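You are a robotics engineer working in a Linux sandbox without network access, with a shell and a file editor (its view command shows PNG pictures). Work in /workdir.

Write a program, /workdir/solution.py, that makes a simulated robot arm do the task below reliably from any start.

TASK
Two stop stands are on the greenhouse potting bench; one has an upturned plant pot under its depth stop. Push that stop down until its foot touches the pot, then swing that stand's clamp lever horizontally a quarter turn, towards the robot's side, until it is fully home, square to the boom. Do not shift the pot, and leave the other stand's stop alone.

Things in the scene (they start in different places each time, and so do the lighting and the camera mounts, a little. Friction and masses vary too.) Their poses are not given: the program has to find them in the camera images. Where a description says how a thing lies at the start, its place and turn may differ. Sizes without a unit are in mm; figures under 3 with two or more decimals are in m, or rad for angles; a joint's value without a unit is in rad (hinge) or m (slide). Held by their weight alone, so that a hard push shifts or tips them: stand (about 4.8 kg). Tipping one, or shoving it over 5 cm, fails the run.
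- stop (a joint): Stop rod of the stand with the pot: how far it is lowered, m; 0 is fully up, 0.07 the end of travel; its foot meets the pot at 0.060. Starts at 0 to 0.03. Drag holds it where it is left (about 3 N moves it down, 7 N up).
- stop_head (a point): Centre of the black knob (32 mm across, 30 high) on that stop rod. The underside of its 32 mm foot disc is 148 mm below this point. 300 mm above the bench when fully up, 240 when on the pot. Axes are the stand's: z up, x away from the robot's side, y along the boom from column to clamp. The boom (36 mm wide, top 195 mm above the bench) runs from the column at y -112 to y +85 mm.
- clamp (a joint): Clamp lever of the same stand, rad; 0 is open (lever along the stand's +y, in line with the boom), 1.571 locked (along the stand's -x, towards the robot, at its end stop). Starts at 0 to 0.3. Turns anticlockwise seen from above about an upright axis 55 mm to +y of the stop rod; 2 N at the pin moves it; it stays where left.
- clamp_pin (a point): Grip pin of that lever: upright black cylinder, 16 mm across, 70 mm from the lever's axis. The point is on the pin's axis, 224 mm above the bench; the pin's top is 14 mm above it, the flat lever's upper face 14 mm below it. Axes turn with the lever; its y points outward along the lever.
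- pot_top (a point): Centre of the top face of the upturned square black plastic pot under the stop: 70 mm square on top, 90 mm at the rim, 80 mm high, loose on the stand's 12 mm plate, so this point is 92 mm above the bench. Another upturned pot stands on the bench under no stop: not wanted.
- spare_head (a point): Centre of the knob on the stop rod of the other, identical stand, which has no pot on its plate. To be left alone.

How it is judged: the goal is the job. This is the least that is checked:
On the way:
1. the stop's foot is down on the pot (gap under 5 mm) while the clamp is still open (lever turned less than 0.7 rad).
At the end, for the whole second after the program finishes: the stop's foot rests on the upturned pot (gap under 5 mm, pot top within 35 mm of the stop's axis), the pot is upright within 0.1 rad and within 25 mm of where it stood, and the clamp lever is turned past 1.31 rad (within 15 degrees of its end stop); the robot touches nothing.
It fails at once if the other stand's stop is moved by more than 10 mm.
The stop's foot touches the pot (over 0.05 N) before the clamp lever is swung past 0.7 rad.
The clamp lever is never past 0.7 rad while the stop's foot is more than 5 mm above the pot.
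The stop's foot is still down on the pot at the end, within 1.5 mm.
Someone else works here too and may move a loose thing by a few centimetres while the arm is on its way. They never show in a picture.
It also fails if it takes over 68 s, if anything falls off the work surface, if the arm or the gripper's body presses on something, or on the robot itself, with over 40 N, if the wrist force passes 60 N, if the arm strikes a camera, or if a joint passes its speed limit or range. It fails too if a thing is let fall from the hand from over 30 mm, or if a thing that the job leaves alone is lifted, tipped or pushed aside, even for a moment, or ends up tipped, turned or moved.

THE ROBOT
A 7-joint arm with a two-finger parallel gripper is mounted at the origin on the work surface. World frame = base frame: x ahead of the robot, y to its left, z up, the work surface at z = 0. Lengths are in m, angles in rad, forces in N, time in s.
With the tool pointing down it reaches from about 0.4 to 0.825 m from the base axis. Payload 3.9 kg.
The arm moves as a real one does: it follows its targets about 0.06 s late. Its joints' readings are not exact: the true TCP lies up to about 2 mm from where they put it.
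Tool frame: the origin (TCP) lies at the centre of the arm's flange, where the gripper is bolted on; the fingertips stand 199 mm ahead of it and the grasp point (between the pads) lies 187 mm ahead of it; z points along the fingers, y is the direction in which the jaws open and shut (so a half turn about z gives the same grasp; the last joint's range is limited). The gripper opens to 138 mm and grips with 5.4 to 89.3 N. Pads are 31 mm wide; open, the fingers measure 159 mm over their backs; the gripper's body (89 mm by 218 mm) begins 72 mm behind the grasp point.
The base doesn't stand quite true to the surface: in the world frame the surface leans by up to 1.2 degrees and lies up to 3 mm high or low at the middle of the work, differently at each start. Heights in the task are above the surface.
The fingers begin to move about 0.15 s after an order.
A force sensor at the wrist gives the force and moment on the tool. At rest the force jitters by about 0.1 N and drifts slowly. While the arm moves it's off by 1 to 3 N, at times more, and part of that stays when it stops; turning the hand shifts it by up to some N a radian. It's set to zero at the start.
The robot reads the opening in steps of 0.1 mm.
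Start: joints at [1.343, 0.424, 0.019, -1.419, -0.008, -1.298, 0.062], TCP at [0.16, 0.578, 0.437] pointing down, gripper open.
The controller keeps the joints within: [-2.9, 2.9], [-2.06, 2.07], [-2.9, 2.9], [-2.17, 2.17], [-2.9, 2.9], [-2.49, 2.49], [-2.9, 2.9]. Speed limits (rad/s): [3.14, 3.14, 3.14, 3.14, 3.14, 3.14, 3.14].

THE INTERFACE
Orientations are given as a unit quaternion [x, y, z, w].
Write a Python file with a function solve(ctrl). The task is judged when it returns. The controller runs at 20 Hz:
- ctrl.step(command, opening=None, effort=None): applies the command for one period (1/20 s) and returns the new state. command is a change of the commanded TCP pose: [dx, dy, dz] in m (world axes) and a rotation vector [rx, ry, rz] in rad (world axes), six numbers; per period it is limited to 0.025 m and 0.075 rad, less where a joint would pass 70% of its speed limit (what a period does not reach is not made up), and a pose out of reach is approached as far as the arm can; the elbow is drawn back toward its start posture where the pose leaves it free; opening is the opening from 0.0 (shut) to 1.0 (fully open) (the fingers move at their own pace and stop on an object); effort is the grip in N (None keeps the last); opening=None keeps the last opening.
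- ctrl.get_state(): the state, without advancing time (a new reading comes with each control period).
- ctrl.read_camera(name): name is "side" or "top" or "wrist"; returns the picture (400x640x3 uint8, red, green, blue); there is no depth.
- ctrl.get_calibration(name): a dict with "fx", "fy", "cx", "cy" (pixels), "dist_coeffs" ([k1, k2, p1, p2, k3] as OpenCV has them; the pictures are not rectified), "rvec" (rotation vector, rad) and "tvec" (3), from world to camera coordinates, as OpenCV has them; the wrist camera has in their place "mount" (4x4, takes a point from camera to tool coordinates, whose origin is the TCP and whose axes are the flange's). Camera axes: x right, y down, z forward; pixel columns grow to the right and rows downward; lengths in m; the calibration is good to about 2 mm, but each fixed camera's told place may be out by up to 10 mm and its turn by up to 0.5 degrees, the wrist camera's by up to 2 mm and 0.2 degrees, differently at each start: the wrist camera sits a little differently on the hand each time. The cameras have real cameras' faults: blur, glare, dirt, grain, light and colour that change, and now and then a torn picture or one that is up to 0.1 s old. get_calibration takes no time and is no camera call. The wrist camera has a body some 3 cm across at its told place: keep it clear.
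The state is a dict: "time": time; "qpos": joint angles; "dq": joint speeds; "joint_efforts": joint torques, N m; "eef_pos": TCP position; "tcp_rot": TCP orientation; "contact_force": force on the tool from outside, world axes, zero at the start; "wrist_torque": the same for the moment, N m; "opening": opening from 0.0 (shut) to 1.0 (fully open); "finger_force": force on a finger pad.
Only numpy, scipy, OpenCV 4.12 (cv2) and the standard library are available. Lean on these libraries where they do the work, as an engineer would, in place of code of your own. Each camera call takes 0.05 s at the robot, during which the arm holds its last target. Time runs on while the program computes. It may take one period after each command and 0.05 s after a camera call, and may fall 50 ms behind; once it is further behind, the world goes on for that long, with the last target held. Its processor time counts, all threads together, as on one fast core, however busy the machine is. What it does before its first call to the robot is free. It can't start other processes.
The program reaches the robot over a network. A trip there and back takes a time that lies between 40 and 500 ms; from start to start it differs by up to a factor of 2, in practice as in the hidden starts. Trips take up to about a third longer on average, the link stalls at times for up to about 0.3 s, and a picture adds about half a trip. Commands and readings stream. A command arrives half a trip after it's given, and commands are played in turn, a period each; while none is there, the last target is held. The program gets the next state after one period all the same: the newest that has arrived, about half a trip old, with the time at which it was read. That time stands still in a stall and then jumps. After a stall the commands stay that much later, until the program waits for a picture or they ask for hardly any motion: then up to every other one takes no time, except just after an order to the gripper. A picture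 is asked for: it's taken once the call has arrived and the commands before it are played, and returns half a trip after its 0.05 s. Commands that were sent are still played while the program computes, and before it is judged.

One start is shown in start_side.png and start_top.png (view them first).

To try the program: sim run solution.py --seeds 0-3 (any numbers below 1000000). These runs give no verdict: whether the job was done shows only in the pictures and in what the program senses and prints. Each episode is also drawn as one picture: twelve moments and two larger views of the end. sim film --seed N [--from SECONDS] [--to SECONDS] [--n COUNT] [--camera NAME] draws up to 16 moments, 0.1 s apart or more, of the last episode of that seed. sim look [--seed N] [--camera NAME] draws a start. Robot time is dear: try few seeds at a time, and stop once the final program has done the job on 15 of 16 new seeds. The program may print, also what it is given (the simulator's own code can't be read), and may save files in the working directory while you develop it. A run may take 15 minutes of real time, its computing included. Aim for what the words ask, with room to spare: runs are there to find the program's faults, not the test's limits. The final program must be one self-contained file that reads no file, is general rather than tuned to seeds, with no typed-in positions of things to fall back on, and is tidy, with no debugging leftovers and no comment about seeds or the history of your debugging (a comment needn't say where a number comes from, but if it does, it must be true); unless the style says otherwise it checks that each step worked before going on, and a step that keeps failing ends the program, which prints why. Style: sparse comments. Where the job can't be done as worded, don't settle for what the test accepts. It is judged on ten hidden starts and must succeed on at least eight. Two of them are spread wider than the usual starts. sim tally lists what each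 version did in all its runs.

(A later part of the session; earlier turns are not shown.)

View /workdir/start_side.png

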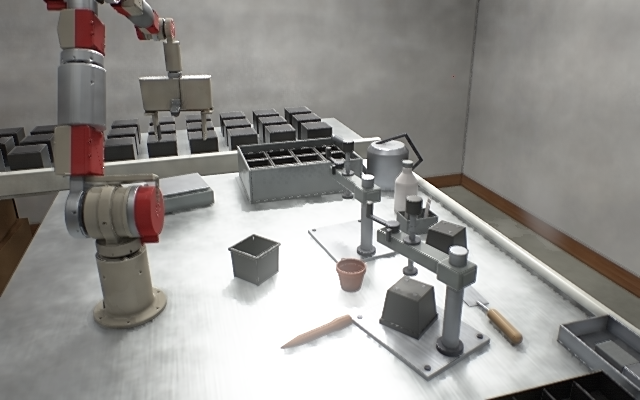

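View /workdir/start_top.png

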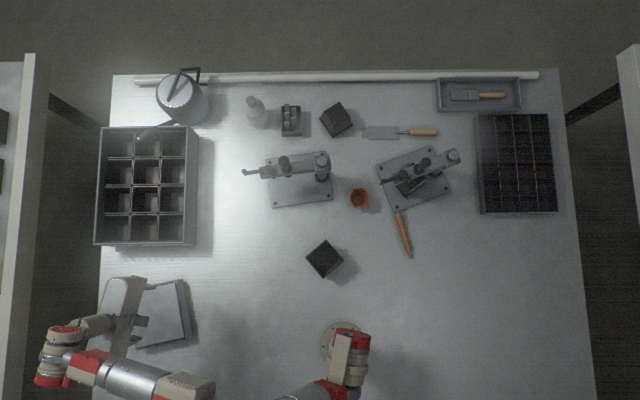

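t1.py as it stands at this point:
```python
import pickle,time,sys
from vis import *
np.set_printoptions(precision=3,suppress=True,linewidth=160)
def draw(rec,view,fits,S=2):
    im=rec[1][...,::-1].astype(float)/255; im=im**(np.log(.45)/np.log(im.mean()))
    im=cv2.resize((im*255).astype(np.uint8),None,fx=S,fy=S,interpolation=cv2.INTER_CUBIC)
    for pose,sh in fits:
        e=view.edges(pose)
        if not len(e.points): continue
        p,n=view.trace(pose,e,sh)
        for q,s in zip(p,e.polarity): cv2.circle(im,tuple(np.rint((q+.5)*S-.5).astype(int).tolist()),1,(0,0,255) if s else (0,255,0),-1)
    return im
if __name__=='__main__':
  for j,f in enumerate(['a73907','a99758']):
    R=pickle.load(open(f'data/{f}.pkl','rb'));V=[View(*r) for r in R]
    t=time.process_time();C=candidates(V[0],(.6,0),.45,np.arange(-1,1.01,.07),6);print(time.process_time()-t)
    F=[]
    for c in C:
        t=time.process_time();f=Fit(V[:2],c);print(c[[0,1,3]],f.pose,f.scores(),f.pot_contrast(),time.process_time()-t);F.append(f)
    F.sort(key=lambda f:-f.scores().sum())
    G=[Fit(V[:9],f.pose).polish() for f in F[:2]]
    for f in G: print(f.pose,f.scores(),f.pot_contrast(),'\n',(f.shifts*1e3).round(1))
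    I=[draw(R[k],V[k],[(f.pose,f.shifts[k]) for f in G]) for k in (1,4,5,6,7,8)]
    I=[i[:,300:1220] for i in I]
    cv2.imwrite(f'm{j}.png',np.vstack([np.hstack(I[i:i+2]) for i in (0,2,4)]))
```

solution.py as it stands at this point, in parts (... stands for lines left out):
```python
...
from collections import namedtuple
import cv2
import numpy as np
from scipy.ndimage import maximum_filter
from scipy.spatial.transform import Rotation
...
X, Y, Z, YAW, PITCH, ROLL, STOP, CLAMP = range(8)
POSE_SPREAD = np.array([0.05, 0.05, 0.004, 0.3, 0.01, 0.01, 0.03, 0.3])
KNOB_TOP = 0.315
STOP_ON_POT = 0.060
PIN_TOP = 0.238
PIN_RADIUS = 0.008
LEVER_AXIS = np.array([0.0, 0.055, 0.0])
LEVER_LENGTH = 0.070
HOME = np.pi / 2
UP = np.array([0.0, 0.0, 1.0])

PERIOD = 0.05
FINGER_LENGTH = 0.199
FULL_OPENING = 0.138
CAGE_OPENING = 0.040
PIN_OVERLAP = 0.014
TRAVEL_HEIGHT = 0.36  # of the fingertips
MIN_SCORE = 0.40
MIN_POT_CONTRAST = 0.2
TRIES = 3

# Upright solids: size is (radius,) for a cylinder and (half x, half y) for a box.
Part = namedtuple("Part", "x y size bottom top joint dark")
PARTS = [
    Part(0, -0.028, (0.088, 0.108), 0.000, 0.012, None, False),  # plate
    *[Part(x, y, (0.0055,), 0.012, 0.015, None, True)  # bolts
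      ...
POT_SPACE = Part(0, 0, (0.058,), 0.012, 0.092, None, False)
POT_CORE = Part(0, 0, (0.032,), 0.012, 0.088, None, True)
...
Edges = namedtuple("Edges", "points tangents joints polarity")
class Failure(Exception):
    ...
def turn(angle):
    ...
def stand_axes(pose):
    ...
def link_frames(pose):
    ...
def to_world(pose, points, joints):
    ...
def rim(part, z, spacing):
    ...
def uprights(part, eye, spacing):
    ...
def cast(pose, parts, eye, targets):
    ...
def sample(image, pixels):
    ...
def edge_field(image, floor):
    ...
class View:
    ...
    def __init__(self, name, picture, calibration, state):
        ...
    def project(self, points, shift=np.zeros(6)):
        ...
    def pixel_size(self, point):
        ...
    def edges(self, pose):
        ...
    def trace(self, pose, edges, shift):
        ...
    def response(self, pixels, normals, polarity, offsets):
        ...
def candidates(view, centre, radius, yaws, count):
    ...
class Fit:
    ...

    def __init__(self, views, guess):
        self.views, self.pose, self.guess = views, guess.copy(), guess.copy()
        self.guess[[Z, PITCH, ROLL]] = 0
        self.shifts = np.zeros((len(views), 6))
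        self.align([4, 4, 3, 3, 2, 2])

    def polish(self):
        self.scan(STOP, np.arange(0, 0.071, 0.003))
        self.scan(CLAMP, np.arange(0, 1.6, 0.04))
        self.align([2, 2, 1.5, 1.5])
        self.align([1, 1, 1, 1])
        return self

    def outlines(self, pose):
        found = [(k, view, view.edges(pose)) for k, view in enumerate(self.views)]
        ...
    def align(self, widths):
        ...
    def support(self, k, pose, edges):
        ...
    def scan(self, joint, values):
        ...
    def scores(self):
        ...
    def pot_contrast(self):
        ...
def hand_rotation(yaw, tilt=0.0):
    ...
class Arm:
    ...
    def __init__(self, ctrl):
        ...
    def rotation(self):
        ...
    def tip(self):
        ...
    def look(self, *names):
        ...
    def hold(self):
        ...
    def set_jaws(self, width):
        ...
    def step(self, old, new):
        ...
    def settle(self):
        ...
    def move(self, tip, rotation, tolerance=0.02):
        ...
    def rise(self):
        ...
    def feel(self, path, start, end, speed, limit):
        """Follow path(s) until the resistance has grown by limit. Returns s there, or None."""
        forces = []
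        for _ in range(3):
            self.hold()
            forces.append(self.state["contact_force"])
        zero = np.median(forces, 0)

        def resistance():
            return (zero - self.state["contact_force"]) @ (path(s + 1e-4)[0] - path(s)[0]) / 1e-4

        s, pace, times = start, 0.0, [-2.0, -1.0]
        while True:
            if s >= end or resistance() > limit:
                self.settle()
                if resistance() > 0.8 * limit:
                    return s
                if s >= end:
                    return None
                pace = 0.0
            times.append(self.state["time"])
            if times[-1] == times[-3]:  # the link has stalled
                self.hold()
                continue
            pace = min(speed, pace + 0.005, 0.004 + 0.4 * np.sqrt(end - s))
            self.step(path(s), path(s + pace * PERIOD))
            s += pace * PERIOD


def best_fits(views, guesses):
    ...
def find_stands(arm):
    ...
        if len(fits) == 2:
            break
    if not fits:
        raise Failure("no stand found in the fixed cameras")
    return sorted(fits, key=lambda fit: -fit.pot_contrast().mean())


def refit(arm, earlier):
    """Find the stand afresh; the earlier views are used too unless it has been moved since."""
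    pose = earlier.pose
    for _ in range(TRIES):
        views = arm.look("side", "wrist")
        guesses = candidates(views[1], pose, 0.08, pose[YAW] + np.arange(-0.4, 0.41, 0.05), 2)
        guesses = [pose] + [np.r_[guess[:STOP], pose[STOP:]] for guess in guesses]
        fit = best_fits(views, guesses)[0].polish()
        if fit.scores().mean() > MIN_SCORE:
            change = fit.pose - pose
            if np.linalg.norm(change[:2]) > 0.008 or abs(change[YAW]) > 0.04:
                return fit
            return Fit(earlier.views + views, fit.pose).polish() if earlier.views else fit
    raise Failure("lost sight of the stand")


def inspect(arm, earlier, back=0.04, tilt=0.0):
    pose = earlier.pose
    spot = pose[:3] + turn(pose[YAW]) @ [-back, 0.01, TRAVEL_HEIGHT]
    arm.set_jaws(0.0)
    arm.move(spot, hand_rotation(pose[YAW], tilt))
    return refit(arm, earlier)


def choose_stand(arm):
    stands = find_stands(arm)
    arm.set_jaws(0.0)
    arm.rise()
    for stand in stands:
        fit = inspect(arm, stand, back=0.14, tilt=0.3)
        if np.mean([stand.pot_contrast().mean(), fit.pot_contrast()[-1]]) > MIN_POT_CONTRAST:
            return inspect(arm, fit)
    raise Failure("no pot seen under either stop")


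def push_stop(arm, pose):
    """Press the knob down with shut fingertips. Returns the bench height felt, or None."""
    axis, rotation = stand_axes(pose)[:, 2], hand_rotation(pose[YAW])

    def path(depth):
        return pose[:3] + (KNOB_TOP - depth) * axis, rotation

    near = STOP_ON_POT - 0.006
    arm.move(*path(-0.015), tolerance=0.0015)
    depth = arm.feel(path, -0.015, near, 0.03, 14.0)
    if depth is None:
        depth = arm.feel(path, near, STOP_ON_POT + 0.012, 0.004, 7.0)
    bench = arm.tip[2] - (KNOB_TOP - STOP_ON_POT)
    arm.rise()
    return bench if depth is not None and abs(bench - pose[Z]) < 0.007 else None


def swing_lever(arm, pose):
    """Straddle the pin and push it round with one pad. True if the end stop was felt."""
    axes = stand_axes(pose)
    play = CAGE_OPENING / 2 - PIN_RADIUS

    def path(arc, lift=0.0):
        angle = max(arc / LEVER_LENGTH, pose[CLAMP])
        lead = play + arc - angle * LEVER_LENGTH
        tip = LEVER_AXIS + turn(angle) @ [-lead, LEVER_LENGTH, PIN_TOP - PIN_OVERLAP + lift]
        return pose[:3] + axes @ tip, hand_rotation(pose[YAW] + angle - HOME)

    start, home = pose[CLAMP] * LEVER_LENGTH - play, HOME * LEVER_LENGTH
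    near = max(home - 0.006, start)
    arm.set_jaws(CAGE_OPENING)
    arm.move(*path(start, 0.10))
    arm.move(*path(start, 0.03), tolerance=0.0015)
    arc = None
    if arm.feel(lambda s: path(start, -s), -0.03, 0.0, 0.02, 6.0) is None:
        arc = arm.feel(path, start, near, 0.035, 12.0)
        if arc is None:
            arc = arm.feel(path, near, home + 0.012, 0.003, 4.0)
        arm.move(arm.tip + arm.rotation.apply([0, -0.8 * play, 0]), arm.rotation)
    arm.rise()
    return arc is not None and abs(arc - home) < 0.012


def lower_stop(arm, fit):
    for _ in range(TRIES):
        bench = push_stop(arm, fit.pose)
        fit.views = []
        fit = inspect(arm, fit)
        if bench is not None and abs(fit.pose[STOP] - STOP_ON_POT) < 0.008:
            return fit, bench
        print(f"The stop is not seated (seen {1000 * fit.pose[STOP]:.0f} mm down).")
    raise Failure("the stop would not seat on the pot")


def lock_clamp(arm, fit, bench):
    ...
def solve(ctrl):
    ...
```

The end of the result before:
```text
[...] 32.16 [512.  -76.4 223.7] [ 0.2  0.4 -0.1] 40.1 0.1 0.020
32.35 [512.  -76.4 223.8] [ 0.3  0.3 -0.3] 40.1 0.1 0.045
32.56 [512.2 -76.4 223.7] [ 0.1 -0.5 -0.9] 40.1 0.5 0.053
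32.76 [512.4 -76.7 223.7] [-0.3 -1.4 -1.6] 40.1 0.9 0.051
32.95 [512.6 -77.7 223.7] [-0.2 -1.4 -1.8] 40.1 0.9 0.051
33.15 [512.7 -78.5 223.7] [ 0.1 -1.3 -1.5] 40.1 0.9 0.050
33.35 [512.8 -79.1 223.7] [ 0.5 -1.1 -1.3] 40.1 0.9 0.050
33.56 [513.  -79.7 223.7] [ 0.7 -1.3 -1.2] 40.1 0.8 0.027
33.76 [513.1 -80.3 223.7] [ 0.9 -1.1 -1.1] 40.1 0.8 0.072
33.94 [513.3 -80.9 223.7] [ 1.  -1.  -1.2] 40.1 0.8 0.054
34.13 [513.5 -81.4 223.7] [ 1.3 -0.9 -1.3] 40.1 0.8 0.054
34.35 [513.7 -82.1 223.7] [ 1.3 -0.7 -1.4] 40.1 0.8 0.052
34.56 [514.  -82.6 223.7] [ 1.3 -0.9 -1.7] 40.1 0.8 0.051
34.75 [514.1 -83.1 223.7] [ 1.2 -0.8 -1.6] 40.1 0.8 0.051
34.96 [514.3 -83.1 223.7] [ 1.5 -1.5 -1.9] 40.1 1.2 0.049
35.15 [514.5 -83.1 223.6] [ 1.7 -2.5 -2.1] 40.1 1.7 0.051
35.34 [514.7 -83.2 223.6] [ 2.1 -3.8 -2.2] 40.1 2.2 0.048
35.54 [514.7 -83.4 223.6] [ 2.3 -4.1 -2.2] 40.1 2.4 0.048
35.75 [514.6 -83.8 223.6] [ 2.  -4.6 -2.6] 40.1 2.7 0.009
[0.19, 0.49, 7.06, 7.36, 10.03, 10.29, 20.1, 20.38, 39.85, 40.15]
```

```bash
cd /workdir; python3 - <<'E'
s=open('solution.py').read()
def rep(a,b):
    global s
    assert a in s,a
    s=s.replace(a,b)
rep('''    def polish(self):
        self.scan(STOP, np.arange(0, 0.071, 0.003))
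        self.scan(CLAMP, np.arange(0, 1.6, 0.04))
''','''    def polish(self, swung):
        self.scan(STOP, np.arange(0, 0.071, 0.003))
        self.scan(CLAMP, np.arange(0, 1.6 if swung else 0.4, 0.04))
''')
rep('''CAGE_OPENING = 0.040
''','''CAGE_OPENING = 0.040
SHUT_OPENING = 0.002
WRIST_FORCE_ERROR = 3.0
''')
rep("TRIES = 3\n","TRIES = 3\nLAST_SWING_TIME = 48.0\n")
rep("set_jaws(0.0)","set_jaws(SHUT_OPENING)")
rep('''until the resistance has grown by limit.''','''until the resistance passes limit.''')
rep('''            return (zero - self.state["contact_force"]) @ (path(s + 1e-4)[0] - path(s)[0]) / 1e-4
''','''            wrist = (zero - self.state["contact_force"]) @ (path(s + 1e-4)[0] - path(s)[0]) / 1e-4
            return max(2 * self.state["finger_force"], wrist - WRIST_FORCE_ERROR)
''')
a=s.index("def refit(");b=s.index("def push_stop")
s=s[:a]+'''def refit(arm, pose, earlier_views, swung):
    """Find the stand afresh; the earlier views are used too unless it has been moved since."""
    for _ in range(TRIES):
        views = arm.look("side", "wrist")
        guesses = candidates(views[1], pose, 0.08, pose[YAW] + np.arange(-0.4, 0.41, 0.05), 2)
        guesses = [pose] + [np.r_[guess[:STOP], pose[STOP:]] for guess in guesses]
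        fit = best_fits(views, guesses)[0].polish(swung)
        if fit.scores().mean() > MIN_SCORE:
            change = fit.pose - pose
            if earlier_views and np.linalg.norm(change[:2]) < 0.010 and abs(change[YAW]) < 0.04:
                return Fit([*earlier_views, *views], fit.pose).polish(swung)
            return fit
    raise Failure("lost sight of the stand")


def inspect(arm, pose, earlier_views=(), swung=False, back=0.04, tilt=0.0):
    spot = pose[:3] + turn(pose[YAW]) @ [-back, 0.01, TRAVEL_HEIGHT]
    arm.set_jaws(SHUT_OPENING)
    arm.move(spot, hand_rotation(pose[YAW], tilt))
    return refit(arm, pose, earlier_views, swung)


def choose_stand(arm):
    stands = find_stands(arm)
    arm.set_jaws(SHUT_OPENING)
    arm.rise()
    for stand in stands:
        fit = inspect(arm, stand.pose, stand.views, back=0.14, tilt=0.3)
        if np.mean([stand.pot_contrast().mean(), fit.pot_contrast()[-1]]) > MIN_POT_CONTRAST:
            return inspect(arm, fit.pose, fit.views).pose
    raise Failure("no pot seen under either stop")


'''+s[b:]
rep("near = STOP_ON_POT - 0.006","near = STOP_ON_POT - 0.007")
rep("STOP_ON_POT + 0.012, 0.004, 7.0","STOP_ON_POT + 0.013, 0.005, 9.0")
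rep("abs(bench - pose[Z]) < 0.007","abs(bench - pose[Z]) < 0.009")
rep("near = max(home - 0.006, start)","near = max(home - 0.005, start)")
rep("home + 0.012, 0.003, 4.0","home + 0.014, 0.004, 5.5")
rep("0.02, 6.0) is None","0.02, 4.0) is None")
rep("abs(arc - home) < 0.012","arc > home - 0.010")
a=s.index("def lower_stop")
s=s[:a]+'''def is_seated(pose):
    return abs(pose[STOP] - STOP_ON_POT) < 0.008


def lower_stop(arm, pose):
    for _ in range(TRIES):
        bench = push_stop(arm, pose)
        pose = inspect(arm, pose).pose
        if bench is not None and is_seated(pose):
            return pose, bench
        print(f"The stop is not confirmed on the pot (seen {1000 * pose[STOP]:.0f} mm down).")
    raise Failure("the stop would not seat on the pot")


def lock_clamp(arm, pose, bench):
    for _ in range(TRIES):
        if arm.state["time"] > LAST_SWING_TIME:
            raise Failure("no time left to swing the lever")
        pose[Z] = bench
        felt = swing_lever(arm, pose)
        pose = inspect(arm, pose, swung=True).pose
        if not is_seated(pose):
            raise Failure("the stop is no longer seen on the pot")
        if felt and pose[CLAMP] > HOME - 0.1:
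            return pose
        print(f"The lever is not confirmed home (seen at {pose[CLAMP]:.2f} rad).")
    raise Failure("the lever would not go home")


def solve(ctrl):
    cv2.setNumThreads(1)
    arm = Arm(ctrl)
    try:
        pose, bench = lower_stop(arm, choose_stand(arm))
        pose = lock_clamp(arm, pose, bench)
        print(f"Done: stop seen {1000 * pose[STOP]:.1f} mm down, lever at {pose[CLAMP]:.2f} rad.")
    except Failure as reason:
        print(f"Giving up: {reason}.")
'''
open('solution.py','w').write(s)
E
sed -i 's/from vis import/from solution import/' t1.py; rm vis.py act.py
cat > chk.py <<'E'
from t1 import *
rows=[]
for n in sys.argv[1:]:
    P,S,M,F=pickle.load(open(n,'rb'));sd=[p[1] for p in P if p[0]=='side']
    g=[cv2.equalizeHist(cv2.cvtColor(i[100:400,230:600],cv2.COLOR_RGB2GRAY)) for i in (sd[0],sd[-1])]
    r=[np.dstack([g[1],g[1],g[0]])]
    for k,p,sh in (F[-3],F[-1]): r.append(draw(P[k-1],View(*P[k-1]),[],1)[:300,100:560])
    rows.append(np.hstack(r))
cv2.imwrite('m.png',np.vstack(rows))
E
cat solution.py wrap.py > dbg.py; sim run dbg.py --seeds 2-5 | tee log; python3 chk.py $(grep -o 'data/r.*pkl' log)
```

View /workdir/m.png

```text
seed 2: ran (41.62 s, 2.64 s of it while the program computed)
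  peaks (forces smoothed over 0.04 s; joint_speed as a share of its limit): {'wrist_N': 13.08, 'joint_speed': 0.37}
  printed:
    stand 1.3 [0.6111 0.2467 0.0019 0.089  0.002  0.0027 0.0252 0.1195] [0.63 0.48] [1.05 1.3 ]
    stand 1.3 [ 0.5505 -0.1798  0.0019 -0.2922 -0.0028  0.006   0.0187  0.2744] [0.61 0.66] [-0.01  0.05]
    fit 6.3 [ 0.6024  0.2356 -0.0006  0.0713 -0.0011  0.0061  0.0231  0.1474] [0.45 0.76] [1.26 0.75]
    fit 9.4 [ 0.6016  0.2362 -0.0003  0.0739 -0.0021  0.005   0.0228  0.1394] [0.46 0.75 0.45 0.79] [1.26 0.75 1.27 0.58]
     feel 14.1 -0.0150..0.0530 None err [-0.1  0.2 -0.7] F0 [-0.5 -0.  -0.5] F1 [-0.2  0.7  1.8] max 4.1 q4,q7 [-1.24  0.36]
     feel 15.7 0.0530..0.0730 0.059 err [-0.1  0.2  2.2] F0 [-0.5  0.8  2.3] F1 [-1.7  2.  12.9] max 10.8 q4,q7 [-1.25  0.37]
    fit 18.7 [ 0.5997  0.2402  0.0002  0.0807 -0.0022  0.0032  0.0671  0.1342] [0.46 0.78] [1.3  0.55]
     feel 27.4 -0.0300..0.0000 None err [0.8 0.5 3.8] F0 [-0.5  0.2 -0.7] F1 [-0.9  0.4 -0.7] max 1.2 q4,q7 [-1.17  1.99]
     feel 32.2 -0.0026..0.1050 None err [-0.9  0.2  4.5] F0 [-1.   0.2 -0.4] F1 [-0.4  0.2 -0.5] max 3.7 q4,q7 [-1.47  0.58]
     feel 36.2 0.1050..0.1240 0.1184 err [-2.3  3.8  4. ] F0 [-0.3  0.1 -0.5] F1 [-0.8  6.2 -1.8] max 6.4 q4,q7 [-1.46  0.34]
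    fit 40.3 [ 0.601   0.2343  0.      0.0856 -0.0031  0.0018  0.0649  1.5752] [0.44 0.79] [1.27 0.58]
    Done: stop seen 64.9 mm down, lever at 1.58 rad.
    data/r59500.pkl
seed 3: ran (40.56 s, 2.93 s of it while the program computed)
  peaks (forces smoothed over 0.04 s; joint_speed as a share of its limit): {'wrist_N': 14.24, 'joint_speed': 0.63}
  printed:
    stand 1.2 [ 0.4697 -0.3145 -0.0007 -0.0439 -0.0163 -0.0036  0.0163  0.2371] [0.63 0.51] [0.66 1.52]
    stand 1.2 [ 0.4871  0.1873  0.0033 -0.3345 -0.0144 -0.0027  0.0053  0.0656] [0.64 0.46] [-0.1   0.03]
    fit 8.3 [ 0.4672 -0.3236 -0.0065 -0.0497 -0.0133  0.0008  0.0188  0.2357] [0.61 0.5  0.5  0.72] [0.65 1.56 1.56 1.5 ]
    fit 11.7 [ 0.4668 -0.3234 -0.0071 -0.0487 -0.014  -0.0004  0.0183  0.2282] [0.61 0.51 0.5  0.72 0.51 0.75] [0.66 1.56 1.56 1.49 1.57 1.38]
     feel 16.5 -0.0150..0.0530 None err [ 0.2  0.8 -0.6] F0 [-0.1 -0.1 -0.9] F1 [0.5 0.9 2.3] max 3.8 q4,q7 [-1.46  0.32]
     feel 18.4 0.0530..0.0730 0.06 err [-0.1  0.2  2. ] F0 [0.7 1.1 2.2] F1 [-0.6  2.3 13.2] max 11.2 q4,q7 [-1.47  0.32]
    fit 22.0 [ 0.4651 -0.3238 -0.0066 -0.0485 -0.0133 -0.0032  0.0626  0.218 ] [0.52 0.75] [1.58 1.56]
     feel 28.3 -0.0300..0.0000 None err [ 0.   0.  -0.1] F0 [-0.  -0.  -0.6] F1 [-0.2 -0.2 -0.8] max 0.8 q4,q7 [-1.69  1.91]
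     feel 32.9 0.0033..0.1050 None err [-0.5 -0.8 -0.1] F0 [-0.2 -0.3 -0.6] F1 [-1.1  1.7 -2. ] max 3.6 q4,q7 [-1.74  0.5 ]
     feel 35.2 0.1050..0.1240 0.1118 err [ 0.9  2.1 -0.1] F0 [-1.1  1.7 -2.1] F1 [0.4 6.5 0.5] max 5.9 q4,q7 [-1.72  0.36]
    fit 39.2 [ 0.4658 -0.323  -0.0061 -0.05   -0.0131 -0.0033  0.0621  1.5841] [0.5  0.75] [1.58 1.58]
    Done: stop seen 62.1 mm down, lever at 1.58 rad.
    data/r82951.pkl
seed 4: ran (40.93 s, 2.81 s of it while the program computed)
  peaks (forces smoothed over 0.04 s; joint_speed as a share of its limit): {'wrist_N': 13.36, 'joint_speed': 0.38}
  printed:
    stand 1.2 [ 0.652  -0.2047  0.0028  0.0358  0.015  -0.0045  0.0047  0.1989] [0.66 0.61] [0.64 0.54]
    stand 1.2 [ 0.5769  0.1506  0.0061 -0.3127  0.0108 -0.0029  0.0266 -0.001 ] [0.67 0.48] [ 0.02 -0.02]
    fit 7.9 [ 0.66   -0.2035  0.0003  0.0327  0.0203 -0.0024  0.0041  0.2246] [0.65 0.6  0.61 0.75] [0.64 0.54 0.55 1.19]
    fit 11.1 [ 0.6598 -0.204  -0.001   0.0299  0.0182 -0.007   0.0043  0.2222] [0.66 0.6  0.61 0.77 0.62 0.73] [0.63 0.54 0.55 1.19 0.52 1.01]
     feel 15.7 -0.0150..0.0530 None err [0.7 0.8 1.3] F0 [-0.   0.8  0. ] F1 [0.1 1.1 2.9] max 4.0 q4,q7 [-1.07 -0.26]
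     feel 17.3 0.0530..0.0730 0.0585 err [0.7 0.8 2.2] F0 [0.2 1.1 3.1] F1 [ 0.3  1.1 13.5] max 10.4 q4,q7 [-1.08 -0.25]
    fit 20.0 [ 0.6604 -0.2042 -0.0022  0.0308  0.0112 -0.0113  0.0635  0.2104] [0.61 0.72] [0.73 1.09]
     feel 27.7 -0.0300..0.0000 None err [-0.1 -0.   0.8] F0 [ 0.5  0.8 -0. ] F1 [0.5 0.7 0.3] max 0.7 q4,q7 [-1.29  1.27]
     feel 32.2 0.0027..0.1050 None err [-0.4 -0.2  0.7] F0 [ 0.5  0.8 -0.1] F1 [-1.   1.4 -0.4] max 3.1 q4,q7 [-1.42 -0.12]
     feel 35.0 0.1050..0.1240 0.1132 err [0.3 3.3 0.9] F0 [-0.7  1.3 -0.6] F1 [1.  7.4 0.1] max 6.4 q4,q7 [-1.4  -0.27]
    fit 39.6 [ 0.6609 -0.2033 -0.002   0.0285  0.0113 -0.0115  0.0632  1.5819] [0.61 0.74] [0.69 1.1 ]
    Done: stop seen 63.2 mm down, lever at 1.58 rad.
    data/r88618.pkl
seed 5: ran (39.86 s, 2.89 s of it while the program computed)
  peaks (forces smoothed over 0.04 s; joint_speed as a share of its limit): {'wrist_N': 18.99, 'joint_speed': 0.4}
  printed:
    stand 1.3 [ 0.4195 -0.2588  0.0026 -0.0092  0.0027  0.0051  0.0297  0.289 ] [0.67 0.65] [0.51 1.05]
    stand 1.3 [ 0.5377  0.184   0.0058 -0.1516  0.0073  0.0074  0.0369  0.0901] [0.69 0.48] [-0.02 -0.13]
    fit 8.2 [ 0.4239 -0.264  -0.0063 -0.0165  0.0015  0.0092  0.031   0.2887] [0.66 0.66 0.66 0.68] [0.51 1.03 1.05 1.87]
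    fit 11.5 [ 0.424  -0.2634 -0.0077 -0.0139  0.002   0.0087  0.0304  0.2815] [0.66 0.66 0.66 0.68 0.66 0.73] [0.51 1.04 1.05 1.87 1.03 1.58]
     feel 17.0 -0.0150..0.0530 None err [ 0.1  0.2 -1.7] F0 [ 0.6 -0.1 -0.7] F1 [-0.6  2.   2.7] max 4.2 q4,q7 [-1.64 -0.5 ]
     feel 19.2 0.0530..0.0730 0.0613 err [-0.1 -0.   2.9] F0 [-0.5  2.   2.5] F1 [-4.3  3.7 16.7] max 14.8 q4,q7 [-1.66 -0.5 ]
    fit 22.2 [ 0.4236 -0.2639 -0.0072 -0.0125  0.0014  0.0056  0.0627  0.2786] [0.65 0.76] [1.08 1.75]
     feel 28.2 -0.0300..0.0000 None err [ 0.1 -0.  -0.8] F0 [ 0.7 -0.6 -0.4] F1 [ 0.5 -0.6 -0.6] max 0.7 q4,q7 [-1.87  1.03]
     feel 32.1 0.0075..0.1050 None err [-1.8 -0.4 -0.9] F0 [ 0.6 -0.6 -0.5] F1 [-0.7  1.6 -0.8] max 3.7 q4,q7 [-1.9 -0.4]
     feel 33.9 0.1050..0.1240 0.1104 err [ 0.4  1.2 -0.8] F0 [-0.7  1.8 -0.8] F1 [-1.   7.2  2.9] max 6.6 q4,q7 [-1.9  -0.49]
    fit 38.5 [ 0.4236 -0.2639 -0.0062 -0.0119  0.0019  0.0062  0.063   1.5466] [0.64 0.71] [1.08 1.56]
    Done: stop seen 63.0 mm down, lever at 1.55 rad.
    data/r78084.pkl
seed 2 drawn, picture: /workdir/pics/film_8_2.png
seed 3 drawn, picture: /workdir/pics/film_8_3.png
seed 4 drawn, picture: /workdir/pics/film_8_4.png
seed 5 drawn, picture: /workdir/pics/film_8_5.png
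4 run
```

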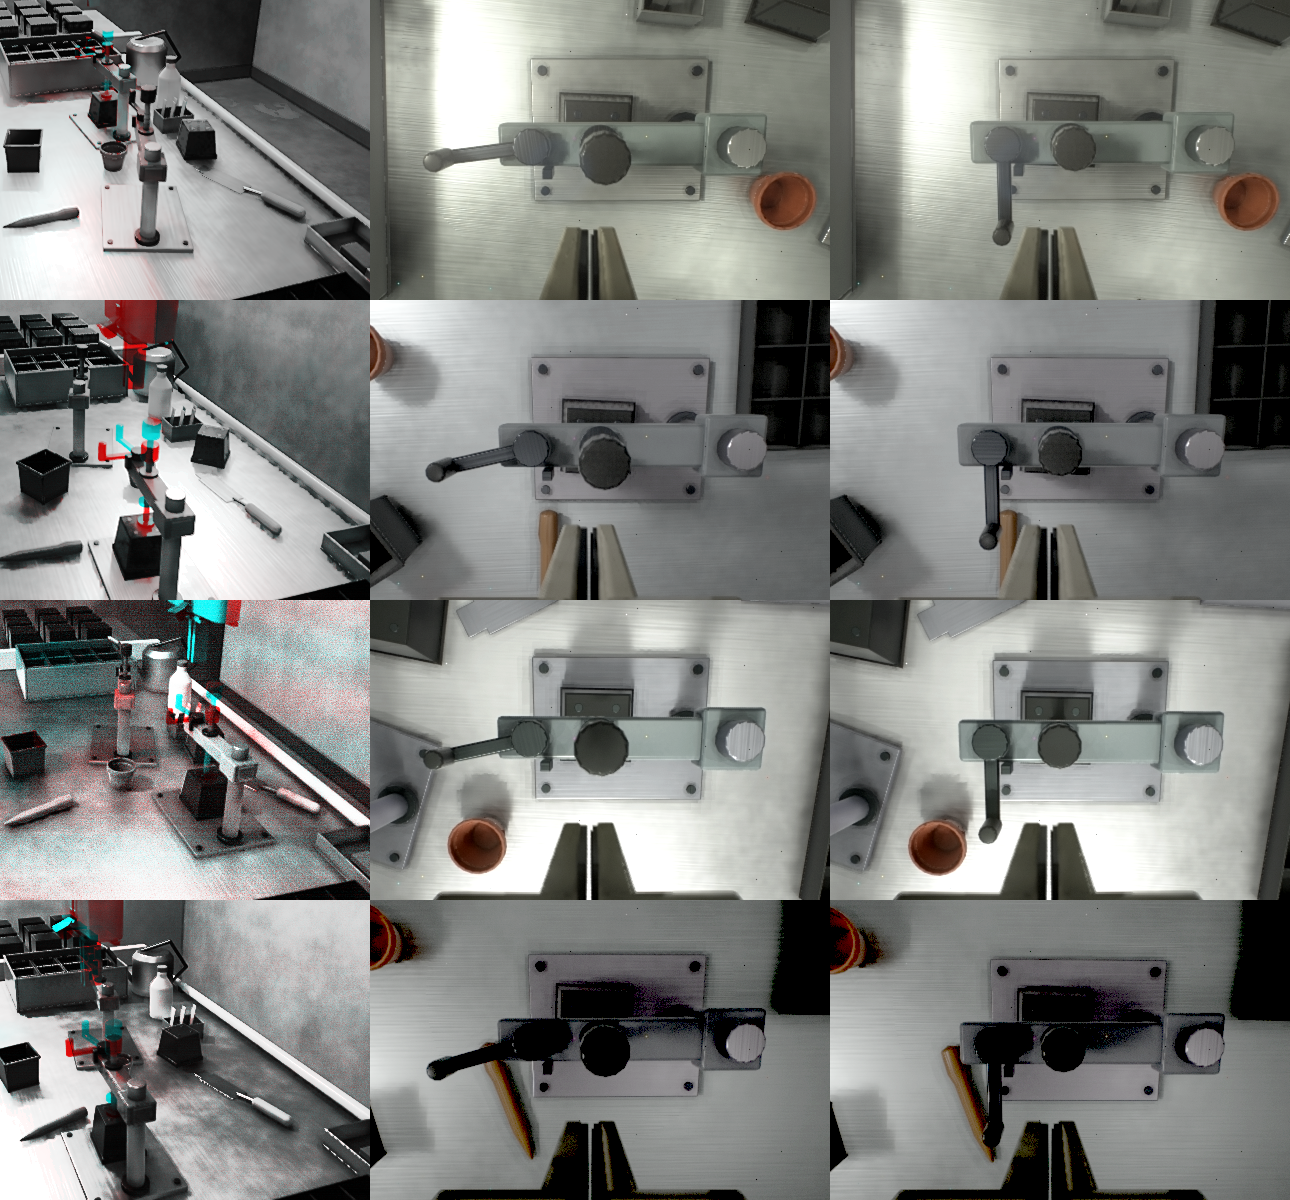

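```bash
cd /workdir; python3 - <<'E'
import pickle,sys,numpy as np
from scipy.spatial.transform import Rotation as R
np.set_printoptions(precision=1,suppress=True,linewidth=170)
P,S,M,F=pickle.load(open('data/r59500.pkl','rb'))
p=P[0][3]['eef_pos'].copy();r=R.from_quat(P[0][3]['tcp_rot'])
for i,(c,s) in enumerate(S):
    p+=c[:3];r=R.from_rotvec(c[3:])*r;m=R.from_quat(s['tcp_rot'])
    if 16.5<s['time']<27.6 and i%2==0: print('%.2f'%s['time'],(p+r.apply([0,0,.199]))*1e3,(s['eef_pos']+m.apply([0,0,.199]))*1e3,(m*r.inv()).as_rotvec()*1e3,'%.3f'%abs(s['dq']).max(),'*' if c.any() else '')
E
```

```bash
cd /workdir; cat > cal.py <<'E'
from t1 import *
import solution as so,glob
cv2.setNumThreads(1)
fits=[]
for n in glob.glob('data/r*.pkl'):
    P,S,M,F=pickle.load(open(n,'rb'));V=[View(*p) for p in P]
    fits+=[Fit(V[:6],F[3][1]).polish(False),Fit(V[6:8],F[4][1]).polish(False),Fit(V[8:10],F[5][1]).polish(True)]
def total():
    t=0
    for f in fits:
        for k,v,e in f.outlines(f.pose):
            p,n=v.trace(f.pose,e,f.shifts[k]);t+=v.response(p,n,e.polarity,np.array([-.5,0,.5])).mean()
    return t
def setp(ix,fn):
    for i in ix: so.PARTS[i]=fn(so.PARTS[i])
ops=[]
def fld(k): return lambda d:lambda p:p._replace(**{k:getattr(p,k)+d})
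def sz(j): return lambda d:lambda p:p._replace(size=tuple(v+d*(i==j) for i,v in enumerate(p.size)))
B=[1,2,3,4]
ops=[([0],sz(0)),([0],sz(1)),([0],fld('y')),(B,sz(0)),([1,3],fld('y')),([2,4],fld('y')),(B,lambda d:lambda p:p._replace(x=p.x+d*np.sign(p.x))),([5],sz(0)),([5],fld('top')),([6],sz(0)),([6],fld('top')),([7],sz(0)),([7],sz(1)),([7],fld('top')),([7],fld('bottom')),([8],fld('bottom')),([9],sz(0)),([9],fld('top')),([10],sz(0)),([10],fld('top')),([11],sz(0)),([13],sz(0)),([13],fld('bottom')),([12],sz(0))]
for it in range(3):
    print([round(f.pose[STOP]*1e3,1) for i,f in enumerate(fits) if i%3])
    for i,f in enumerate(fits):
        if i%3: f.pose[STOP]=.06
    best=total()
    for ix,op in ops:
        for d in (.0005,-.0005):
            n=0
            while n<6:
                setp(ix,op(d));t=total()
                if t>best: best=t;n+=1
                else: setp(ix,op(-d));break
            if n: break
    for f in fits: f.align([1.5,1,1,1,1,1])
    print(best)
print([round(f.pose[STOP]*1e3,1) for i,f in enumerate(fits) if i%3])
for p in so.PARTS: print(np.r_[p.x,p.y,p.size,p.bottom,p.top]*1e3)
for f in fits: print(f.pose*1e3,f.scores())
E
time python3 cal.py
```

```text
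16.55 [598.2 239.3 351. ] [600.  232.7 346. ] [-15.1   6.8   0. ] 0.153 
16.65 [598.2 239.3 351. ] [600.1 233.4 349.8] [-13.    4.    0.8] 0.027 
16.75 [598.2 239.3 351. ] [600.4 233.9 352.3] [-11.    0.2   1.3] 0.024 
16.79 [598.2 239.3 351. ] [600.5 234.  353.3] [-10.2  -1.4   1.5] 0.024 
16.94 [598.2 239.3 351. ] [600.7 234.6 355.8] [-8.  -5.2  2.2] 0.010 
17.05 [598.2 239.3 351. ] [600.7 234.8 356.6] [-7.2 -6.5  2.5] 0.008 
17.14 [593.2 240.3 351.4] [600.8 234.9 356.9] [-6.8 -6.8  2.6] 0.004 *
17.25 [581.7 242.8 352.3] [600.3 234.9 358.5] [-6.  -8.9  0.8] 0.104 *
17.34 [568.8 245.5 353.3] [595.4 233.4 361.4] [ -5.3 -13.5  -4. ] 0.333 *
17.45 [559.9 247.4 354. ] [582.5 232.7 362.5] [ -8.  -13.   -8.8] 0.340 *
17.54 [558.5 247.7 354.2] [568.8 238.4 364.1] [-7.7 -9.6 -1.5] 0.256 
17.65 [558.5 247.7 354.2] [559.3 247.5 364.1] [-3.  -8.5 10.8] 0.058 
17.74 [558.5 247.7 354.2] [560.9 243.8 362.5] [-5.3 -9.2  4. ] 0.046 
17.83 [558.5 247.7 354.2] [562.3 241.  362.6] [ -5.6 -10.8  -1.2] 0.032 
17.94 [558.5 247.7 354.2] [562.6 239.7 362.1] [ -6.2 -10.2  -3.4] 0.005 
18.82 [558.5 247.9 354.1] [559.5 247.7 361.2] [-5.1 -9.7 12.5] 0.011 *
18.93 [558.8 249.6 353.6] [559.7 247.8 360.9] [-5.4 -9.4 32.8] 0.015 *
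18.97 [559.4 252.7 352.7] [559.7 247.8 360.7] [-5.7 -9.2 69.8] 0.072 *
18.97 [560.3 257.2 351.4] [559.7 247.8 360.7] [ -6.   -9.2 124.7] 0.072 *
19.23 [561.3 262.9 349.7] [561.1 248.1 358.9] [ -6.6  -9.5 168.5] 0.076 *
19.32 [562.6 269.4 347.8] [561.4 247.8 357.1] [ -8.4  -6.9 225.3] 0.425 *
19.43 [564.  276.8 345.6] [562.1 249.9 354.1] [-10.2  -2.5 251.6] 0.653 *
19.52 [565.5 284.8 343.3] [563.4 253.8 352.8] [-10.7  -2.  286.5] 0.778 *
19.62 [567.1 293.2 340.8] [564.6 260.  350.8] [-11.   -1.2 310.9] 0.894 *
19.73 [568.8 301.8 338.3] [565.8 267.4 348.6] [-11.2  -0.5 329.2] 0.991 *
19.83 [570.6 310.5 335.7] [567.3 276.4 346.1] [-11.4   0.1 332.4] 1.069 *
19.93 [572.3 319.1 333.2] [568.4 284.7 343.8] [-11.5   0.8 345.7] 1.114 *
20.02 [574.  327.3 330.7] [569.3 294.4 341.2] [-11.7   2.  344.3] 1.143 *
20.12 [575.6 335.2 328.3] [570.6 303.6 338.6] [-11.2   3.2 335. ] 1.145 *
20.23 [577.  342.4 326.2] [572.4 312.6 335.8] [-11.6   4.3 307.9] 1.133 *
20.32 [578.3 348.8 324.3] [573.7 320.4 333.4] [-11.3   5.3 292.2] 1.091 *
20.43 [579.5 354.3 322.6] [575.1 328.3 331. ] [-11.2   6.2 260.7] 1.029 *
20.53 [580.4 358.7 321.3] [576.5 336.3 328.6] [-10.9   7.1 215.1] 0.930 *
20.62 [581.  361.7 320.4] [577.6 342.4 326.8] [-10.8   7.8 178.3] 0.817 *
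20.72 [581.3 363.3 319.9] [578.5 347.7 325.1] [-10.6   8.3 133.2] 0.706 *
20.82 [581.4 363.5 319.8] [579.4 352.5 323.7] [-10.5   8.8  77.3] 0.553 
20.93 [581.4 363.5 319.8] [580.1 356.  322.6] [-10.6   9.   31.1] 0.356 
21.02 [581.4 363.5 319.8] [580.9 356.7 322.4] [-11.    9.    4.9] 0.161 
21.12 [581.4 363.5 319.8] [581.1 357.7 323.5] [-9.9  8.2 -0.5] 0.080 
21.23 [581.4 363.5 319.8] [580.6 359.5 323.2] [-9.8  9.1  2.3] 0.082 
21.33 [581.4 363.5 319.8] [581.1 359.5 323. ] [-10.7   8.9   2.6] 0.071 
21.43 [581.4 363.5 319.8] [581.5 359.5 322.7] [-10.9   9.1   2.7] 0.068 
21.52 [581.4 363.5 319.8] [581.9 359.5 322.4] [-11.1   9.3   2.6] 0.065 
21.63 [581.4 363.5 319.8] [582.2 359.5 323.5] [-10.1   7.8   2.5] 0.058 
21.73 [581.4 363.5 319.8] [582.4 359.4 325.1] [-8.7  5.7  2.4] 0.056 
21.82 [581.4 363.5 319.8] [582.5 359.4 326.5] [-7.5  3.9  2.4] 0.053 
21.93 [581.4 363.5 319.8] [582.6 359.6 327.5] [-6.5  2.5  2.5] 0.052 
22.03 [581.4 363.5 319.8] [582.8 359.7 328.2] [-5.8  1.4  2.5] 0.048 
22.12 [581.1 363.8 313.6] [582.1 359.2 327.5] [-6.6  3.1  1.9] 0.048 *
22.23 [580.4 364.4 298.5] [581.7 359.  326.9] [-6.4  4.1  0.3] 0.045 *
22.32 [579.6 365.2 279.5] [581.4 358.8 326.6] [-5.6  4.3 -1.6] 0.045 *
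22.43 [578.9 365.9 261.9] [581.7 358.8 321.9] [-3.9  1.6 -3.3] 0.271 *
22.52 [578.4 366.4 250.6] [581.2 358.8 308.5] [-3.9  2.8 -4.2] 0.422 *
22.62 [578.3 366.4 248.9] [580.4 358.9 290.9] [-4.2  3.1 -3.8] 0.439 
22.73 [578.3 366.4 248.9] [578.8 360.2 273.5] [-3.6  2.2 -0.9] 0.338 
22.83 [578.3 366.4 248.9] [578.4 360.2 263.4] [-3.8  0.5  0. ] 0.152 
22.93 [578.3 366.4 248.9] [578.8 359.9 259.8] [-5.4  0.4  0.4] 0.028 
23.02 [578.3 366.4 248.9] [578.6 361.2 259. ] [-5.7  0.5  2.1] 0.033 
23.13 [578.3 366.4 248.9] [578.  362.8 257.6] [-6.   2.4  4.2] 0.030 
23.23 [578.3 366.4 248.9] [577.9 362.5 256.4] [-7.6  3.8  4. ] 0.028 
23.33 [578.3 366.4 248.9] [578.  362.2 255.6] [-8.3  4.9  3.6] 0.027 
23.43 [578.3 366.4 248.9] [578.1 362.  255.4] [-8.5  5.2  3.2] 0.026 
23.53 [578.3 366.4 248.9] [578.2 361.8 255.1] [-8.7  5.6  2.9] 0.026 
23.62 [578.3 366.4 248.9] [578.3 361.7 254.9] [-8.9  5.9  2.7] 0.024 
23.73 [578.3 366.4 248.9] [578.3 361.6 254.6] [-9.1  6.3  2.6] 0.022 
23.82 [578.3 366.4 248.9] [578.5 361.7 254.4] [-9.   6.1  2.5] 0.022 
23.93 [578.6 366.6 249.5] [578.5 361.7 254.2] [-9.9  7.4  2.5] 0.022 *
24.02 [579.1 366.9 250.6] [578.5 361.7 253.9] [-11.4   9.6   2.5] 0.021 *
24.12 [579.5 367.2 251.6] [578.5 361.7 253.7] [-12.7  11.5   2.5] 0.022 *
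24.23 [579.6 367.3 251.8] [578.6 361.8 253.7] [-12.9  11.8   2.5] 0.018 
24.32 [579.6 367.3 251.8] [578.7 361.8 253.6] [-12.9  11.8   2.6] 0.020 
24.43 [579.6 367.3 251.8] [578.8 361.9 253.6] [-12.8  11.7   2.6] 0.019 
24.53 [579.6 367.3 252. ] [578.9 362.  254.5] [-12.2  10.8   2.6] 0.019 *
24.62 [579.9 367.5 253.1] [578.9 362.  255.5] [-12.6  11.3   2.6] 0.016 *
24.73 [580.3 367.8 254.5] [579.  362.1 256.4] [-13.2  12.3   2.6] 0.017 *
24.83 [580.5 367.9 255.2] [579.  362.1 257. ] [-13.4  12.6   2.7] 0.015 *
24.93 [580.5 367.9 255.2] [579.1 362.1 257.9] [-12.6  11.4   2.6] 0.018 
25.03 [580.5 367.9 255.2] [579.4 362.3 259.3] [-11.2   9.2   2.6] 0.016 
25.06 [580.5 367.9 255.2] [579.4 362.2 259.5] [-11.1   8.9   2.6] 0.015 
25.23 [580.5 367.9 255.2] [579.8 362.6 260.6] [-10.    7.4   2.6] 0.015 
25.32 [580.5 367.9 255.2] [580.2 362.8 260.9] [-9.5  6.7  2.5] 0.010 
25.43 [580.5 367.9 255.2] [580.3 362.9 261. ] [-9.3  6.4  2.5] 0.012 
25.52 [580.5 367.9 254.4] [580.6 363.1 261. ] [-8.8  5.8  2.5] 0.010 *
25.63 [580.5 367.9 252.7] [580.6 363.1 261.5] [-8.4  5.1  2.5] 0.011 *
25.73 [580.5 367.9 250.7] [580.7 363.2 261.6] [-8.3  5.   2.5] 0.011 *
25.83 [580.6 367.9 248.7] [581.1 363.5 261.6] [-7.4  3.8  2.4] 0.031 *
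25.93 [580.6 367.9 246.7] [582.1 364.1 261.6] [-5.4  1.   2.4] 0.047 *
26.02 [580.6 367.9 244.7] [583.4 365.  261.4] [-2.9 -2.9  2.2] 0.057 *
26.12 [580.6 367.9 242.7] [582.5 364.4 258.6] [-4.3 -0.6  2.3] 0.071 *
26.23 [580.6 367.9 240.7] [581.7 364.  256.3] [-5.   0.7  2.4] 0.059 *
26.32 [580.6 367.9 238.7] [581.2 363.6 254. ] [-5.9  1.4  2.5] 0.048 *
26.43 [580.6 367.9 236.7] [581.  363.3 251.9] [-6.1  1.5  2.5] 0.048 *
26.52 [580.6 367.9 234.7] [580.9 363.3 250.3] [-6.   1.4  2.5] 0.045 *
26.63 [580.6 367.9 232.7] [580.7 363.2 248.4] [-5.9  1.2  2.5] 0.038 *
26.73 [580.6 368.  230.7] [580.7 363.2 245.4] [-6.7  2.4  2.5] 0.045 *
26.82 [580.6 368.  228.7] [580.7 363.2 242.7] [-7.4  3.6  2.5] 0.044 *
26.93 [580.6 368.  226.7] [580.7 363.2 240. ] [-7.9  4.4  2.5] 0.045 *
27.03 [580.6 368.  225. ] [580.7 363.2 237.4] [-8.2  4.9  2.5] 0.046 *
27.13 [580.6 368.  225. ] [580.7 363.2 235.2] [-8.4  5.2  2.5] 0.046 
27.23 [580.6 368.  225. ] [580.7 363.2 233.3] [-8.5  5.3  2.5] 0.045 
27.33 [580.6 368.  225. ] [580.6 363.2 231.3] [-8.7  5.6  2.5] 0.018 
27.42 [580.6 368.  225. ] [580.6 363.2 231.2] [-8.6  5.6  2.5] 0.011 
27.53 [580.6 368.  225. ] [580.7 363.2 231.1] [-8.7  5.6  2.5] 0.005
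```

```text
[np.float64(63.5), np.float64(63.2), np.float64(62.1), np.float64(61.9), np.float64(62.6), np.float64(62.1), np.float64(67.1), np.float64(64.6), np.float64(62.7), np.float64(63.0)]
27.630857494439905
[np.float64(61.8), np.float64(61.0), np.float64(60.7), np.float64(60.3), np.float64(61.0), np.float64(60.7), np.float64(59.5), np.float64(59.4), np.float64(60.4), np.float64(60.5)]
28.3145369237323
[np.float64(60.1), np.float64(59.2), np.float64(59.5), np.float64(59.3), np.float64(59.6), np.float64(59.6), np.float64(56.6), np.float64(56.4), np.float64(59.4), np.float64(59.0)]
28.463187564117597
[np.float64(60.0), np.float64(59.2), np.float64(59.7), np.float64(59.3), np.float64(59.6), np.float64(59.6), np.float64(57.1), np.float64(57.1), np.float64(59.3), np.float64(59.0)]
[  0.  -28.   87.5 108.5   0.   12. ]
[ -75.  -124.     6.5   12.    15. ]
[-75.   65.5   6.5  12.   15. ]
[  75.  -124.     6.5   12.    15. ]
[75.  65.5  6.5 12.  15. ]
[   0.  -112.    25.5   12.    25. ]
[   0.  -112.    15.5   22.   223.5]
[   0.  -112.    25.5   24.5  163.   198. ]
[  0.   -1.   18.   86.  168.5 195. ]
[  0.    0.   17.  195.  201.5]
[  0.  55.  15. 196. 215.]
[  0.    0.    5.5 158.  285. ]
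[  0.   0.  15. 285. 315.]
[  0.  95.   6.  30. 204. 210.]
[  0. 125.   8. 210. 238.]
[ 660.573 -203.259   -0.679   30.381   12.907   -3.67     4.375  207.686] [0.667 0.617 0.628 0.797 0.626 0.754]
[ 661.334 -203.493   -0.869   28.331    9.628   -6.093   59.978  203.471] [0.621 0.741]
[ 661.335 -202.425   -1.261   26.799   10.38    -5.647   59.16  1569.258] [0.617 0.773]
[ 586.463 -113.19    -4.298  167.728   15.491   -1.734   -0.612  193.6  ] [0.667 0.624 0.62  0.791 0.626 0.75 ]
[ 586.498 -113.561   -3.397  166.906   13.239   -3.657   59.709  187.78 ] [0.616 0.742]
[ 586.156 -114.191   -2.941  177.367   13.699   -3.892   59.343 1568.334] [0.629 0.747]
[ 467.778 -322.873   -6.526  -46.944  -17.203    2.501   16.439  216.617] [0.624 0.541 0.536 0.766 0.542 0.787]
[ 465.724 -323.429   -6.236  -50.262  -13.716   -0.121   59.596  216.583] [0.543 0.781]
[ 466.481 -322.314   -5.782  -50.947  -14.812    1.014   59.578 1569.841] [0.532 0.788]
[602.247 236.943   0.217  73.61   -3.612   7.773  19.416 124.425] [0.597 0.444 0.449 0.782 0.438 0.822]
[599.661 240.381   0.199  77.893  -1.141   5.85   57.061 127.028] [0.442 0.8  ]
[ 601.046  234.744    0.402   83.561   -2.802    4.486   57.114 1572.408] [0.438 0.818]
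[ 424.735 -262.445   -8.191  -13.06    -1.453   12.329   27.973  272.103] [0.663 0.67  0.671 0.727 0.668 0.757]
[ 423.962 -262.981   -7.293  -13.621    0.002    9.658   59.285  268.839] [0.657 0.788]
[ 423.975 -263.038   -6.995  -13.559   -0.08     9.08    59.008 1572.993] [0.655 0.746]

real	1m5.061s
user	1m14.862s
sys	0m0.212s
```

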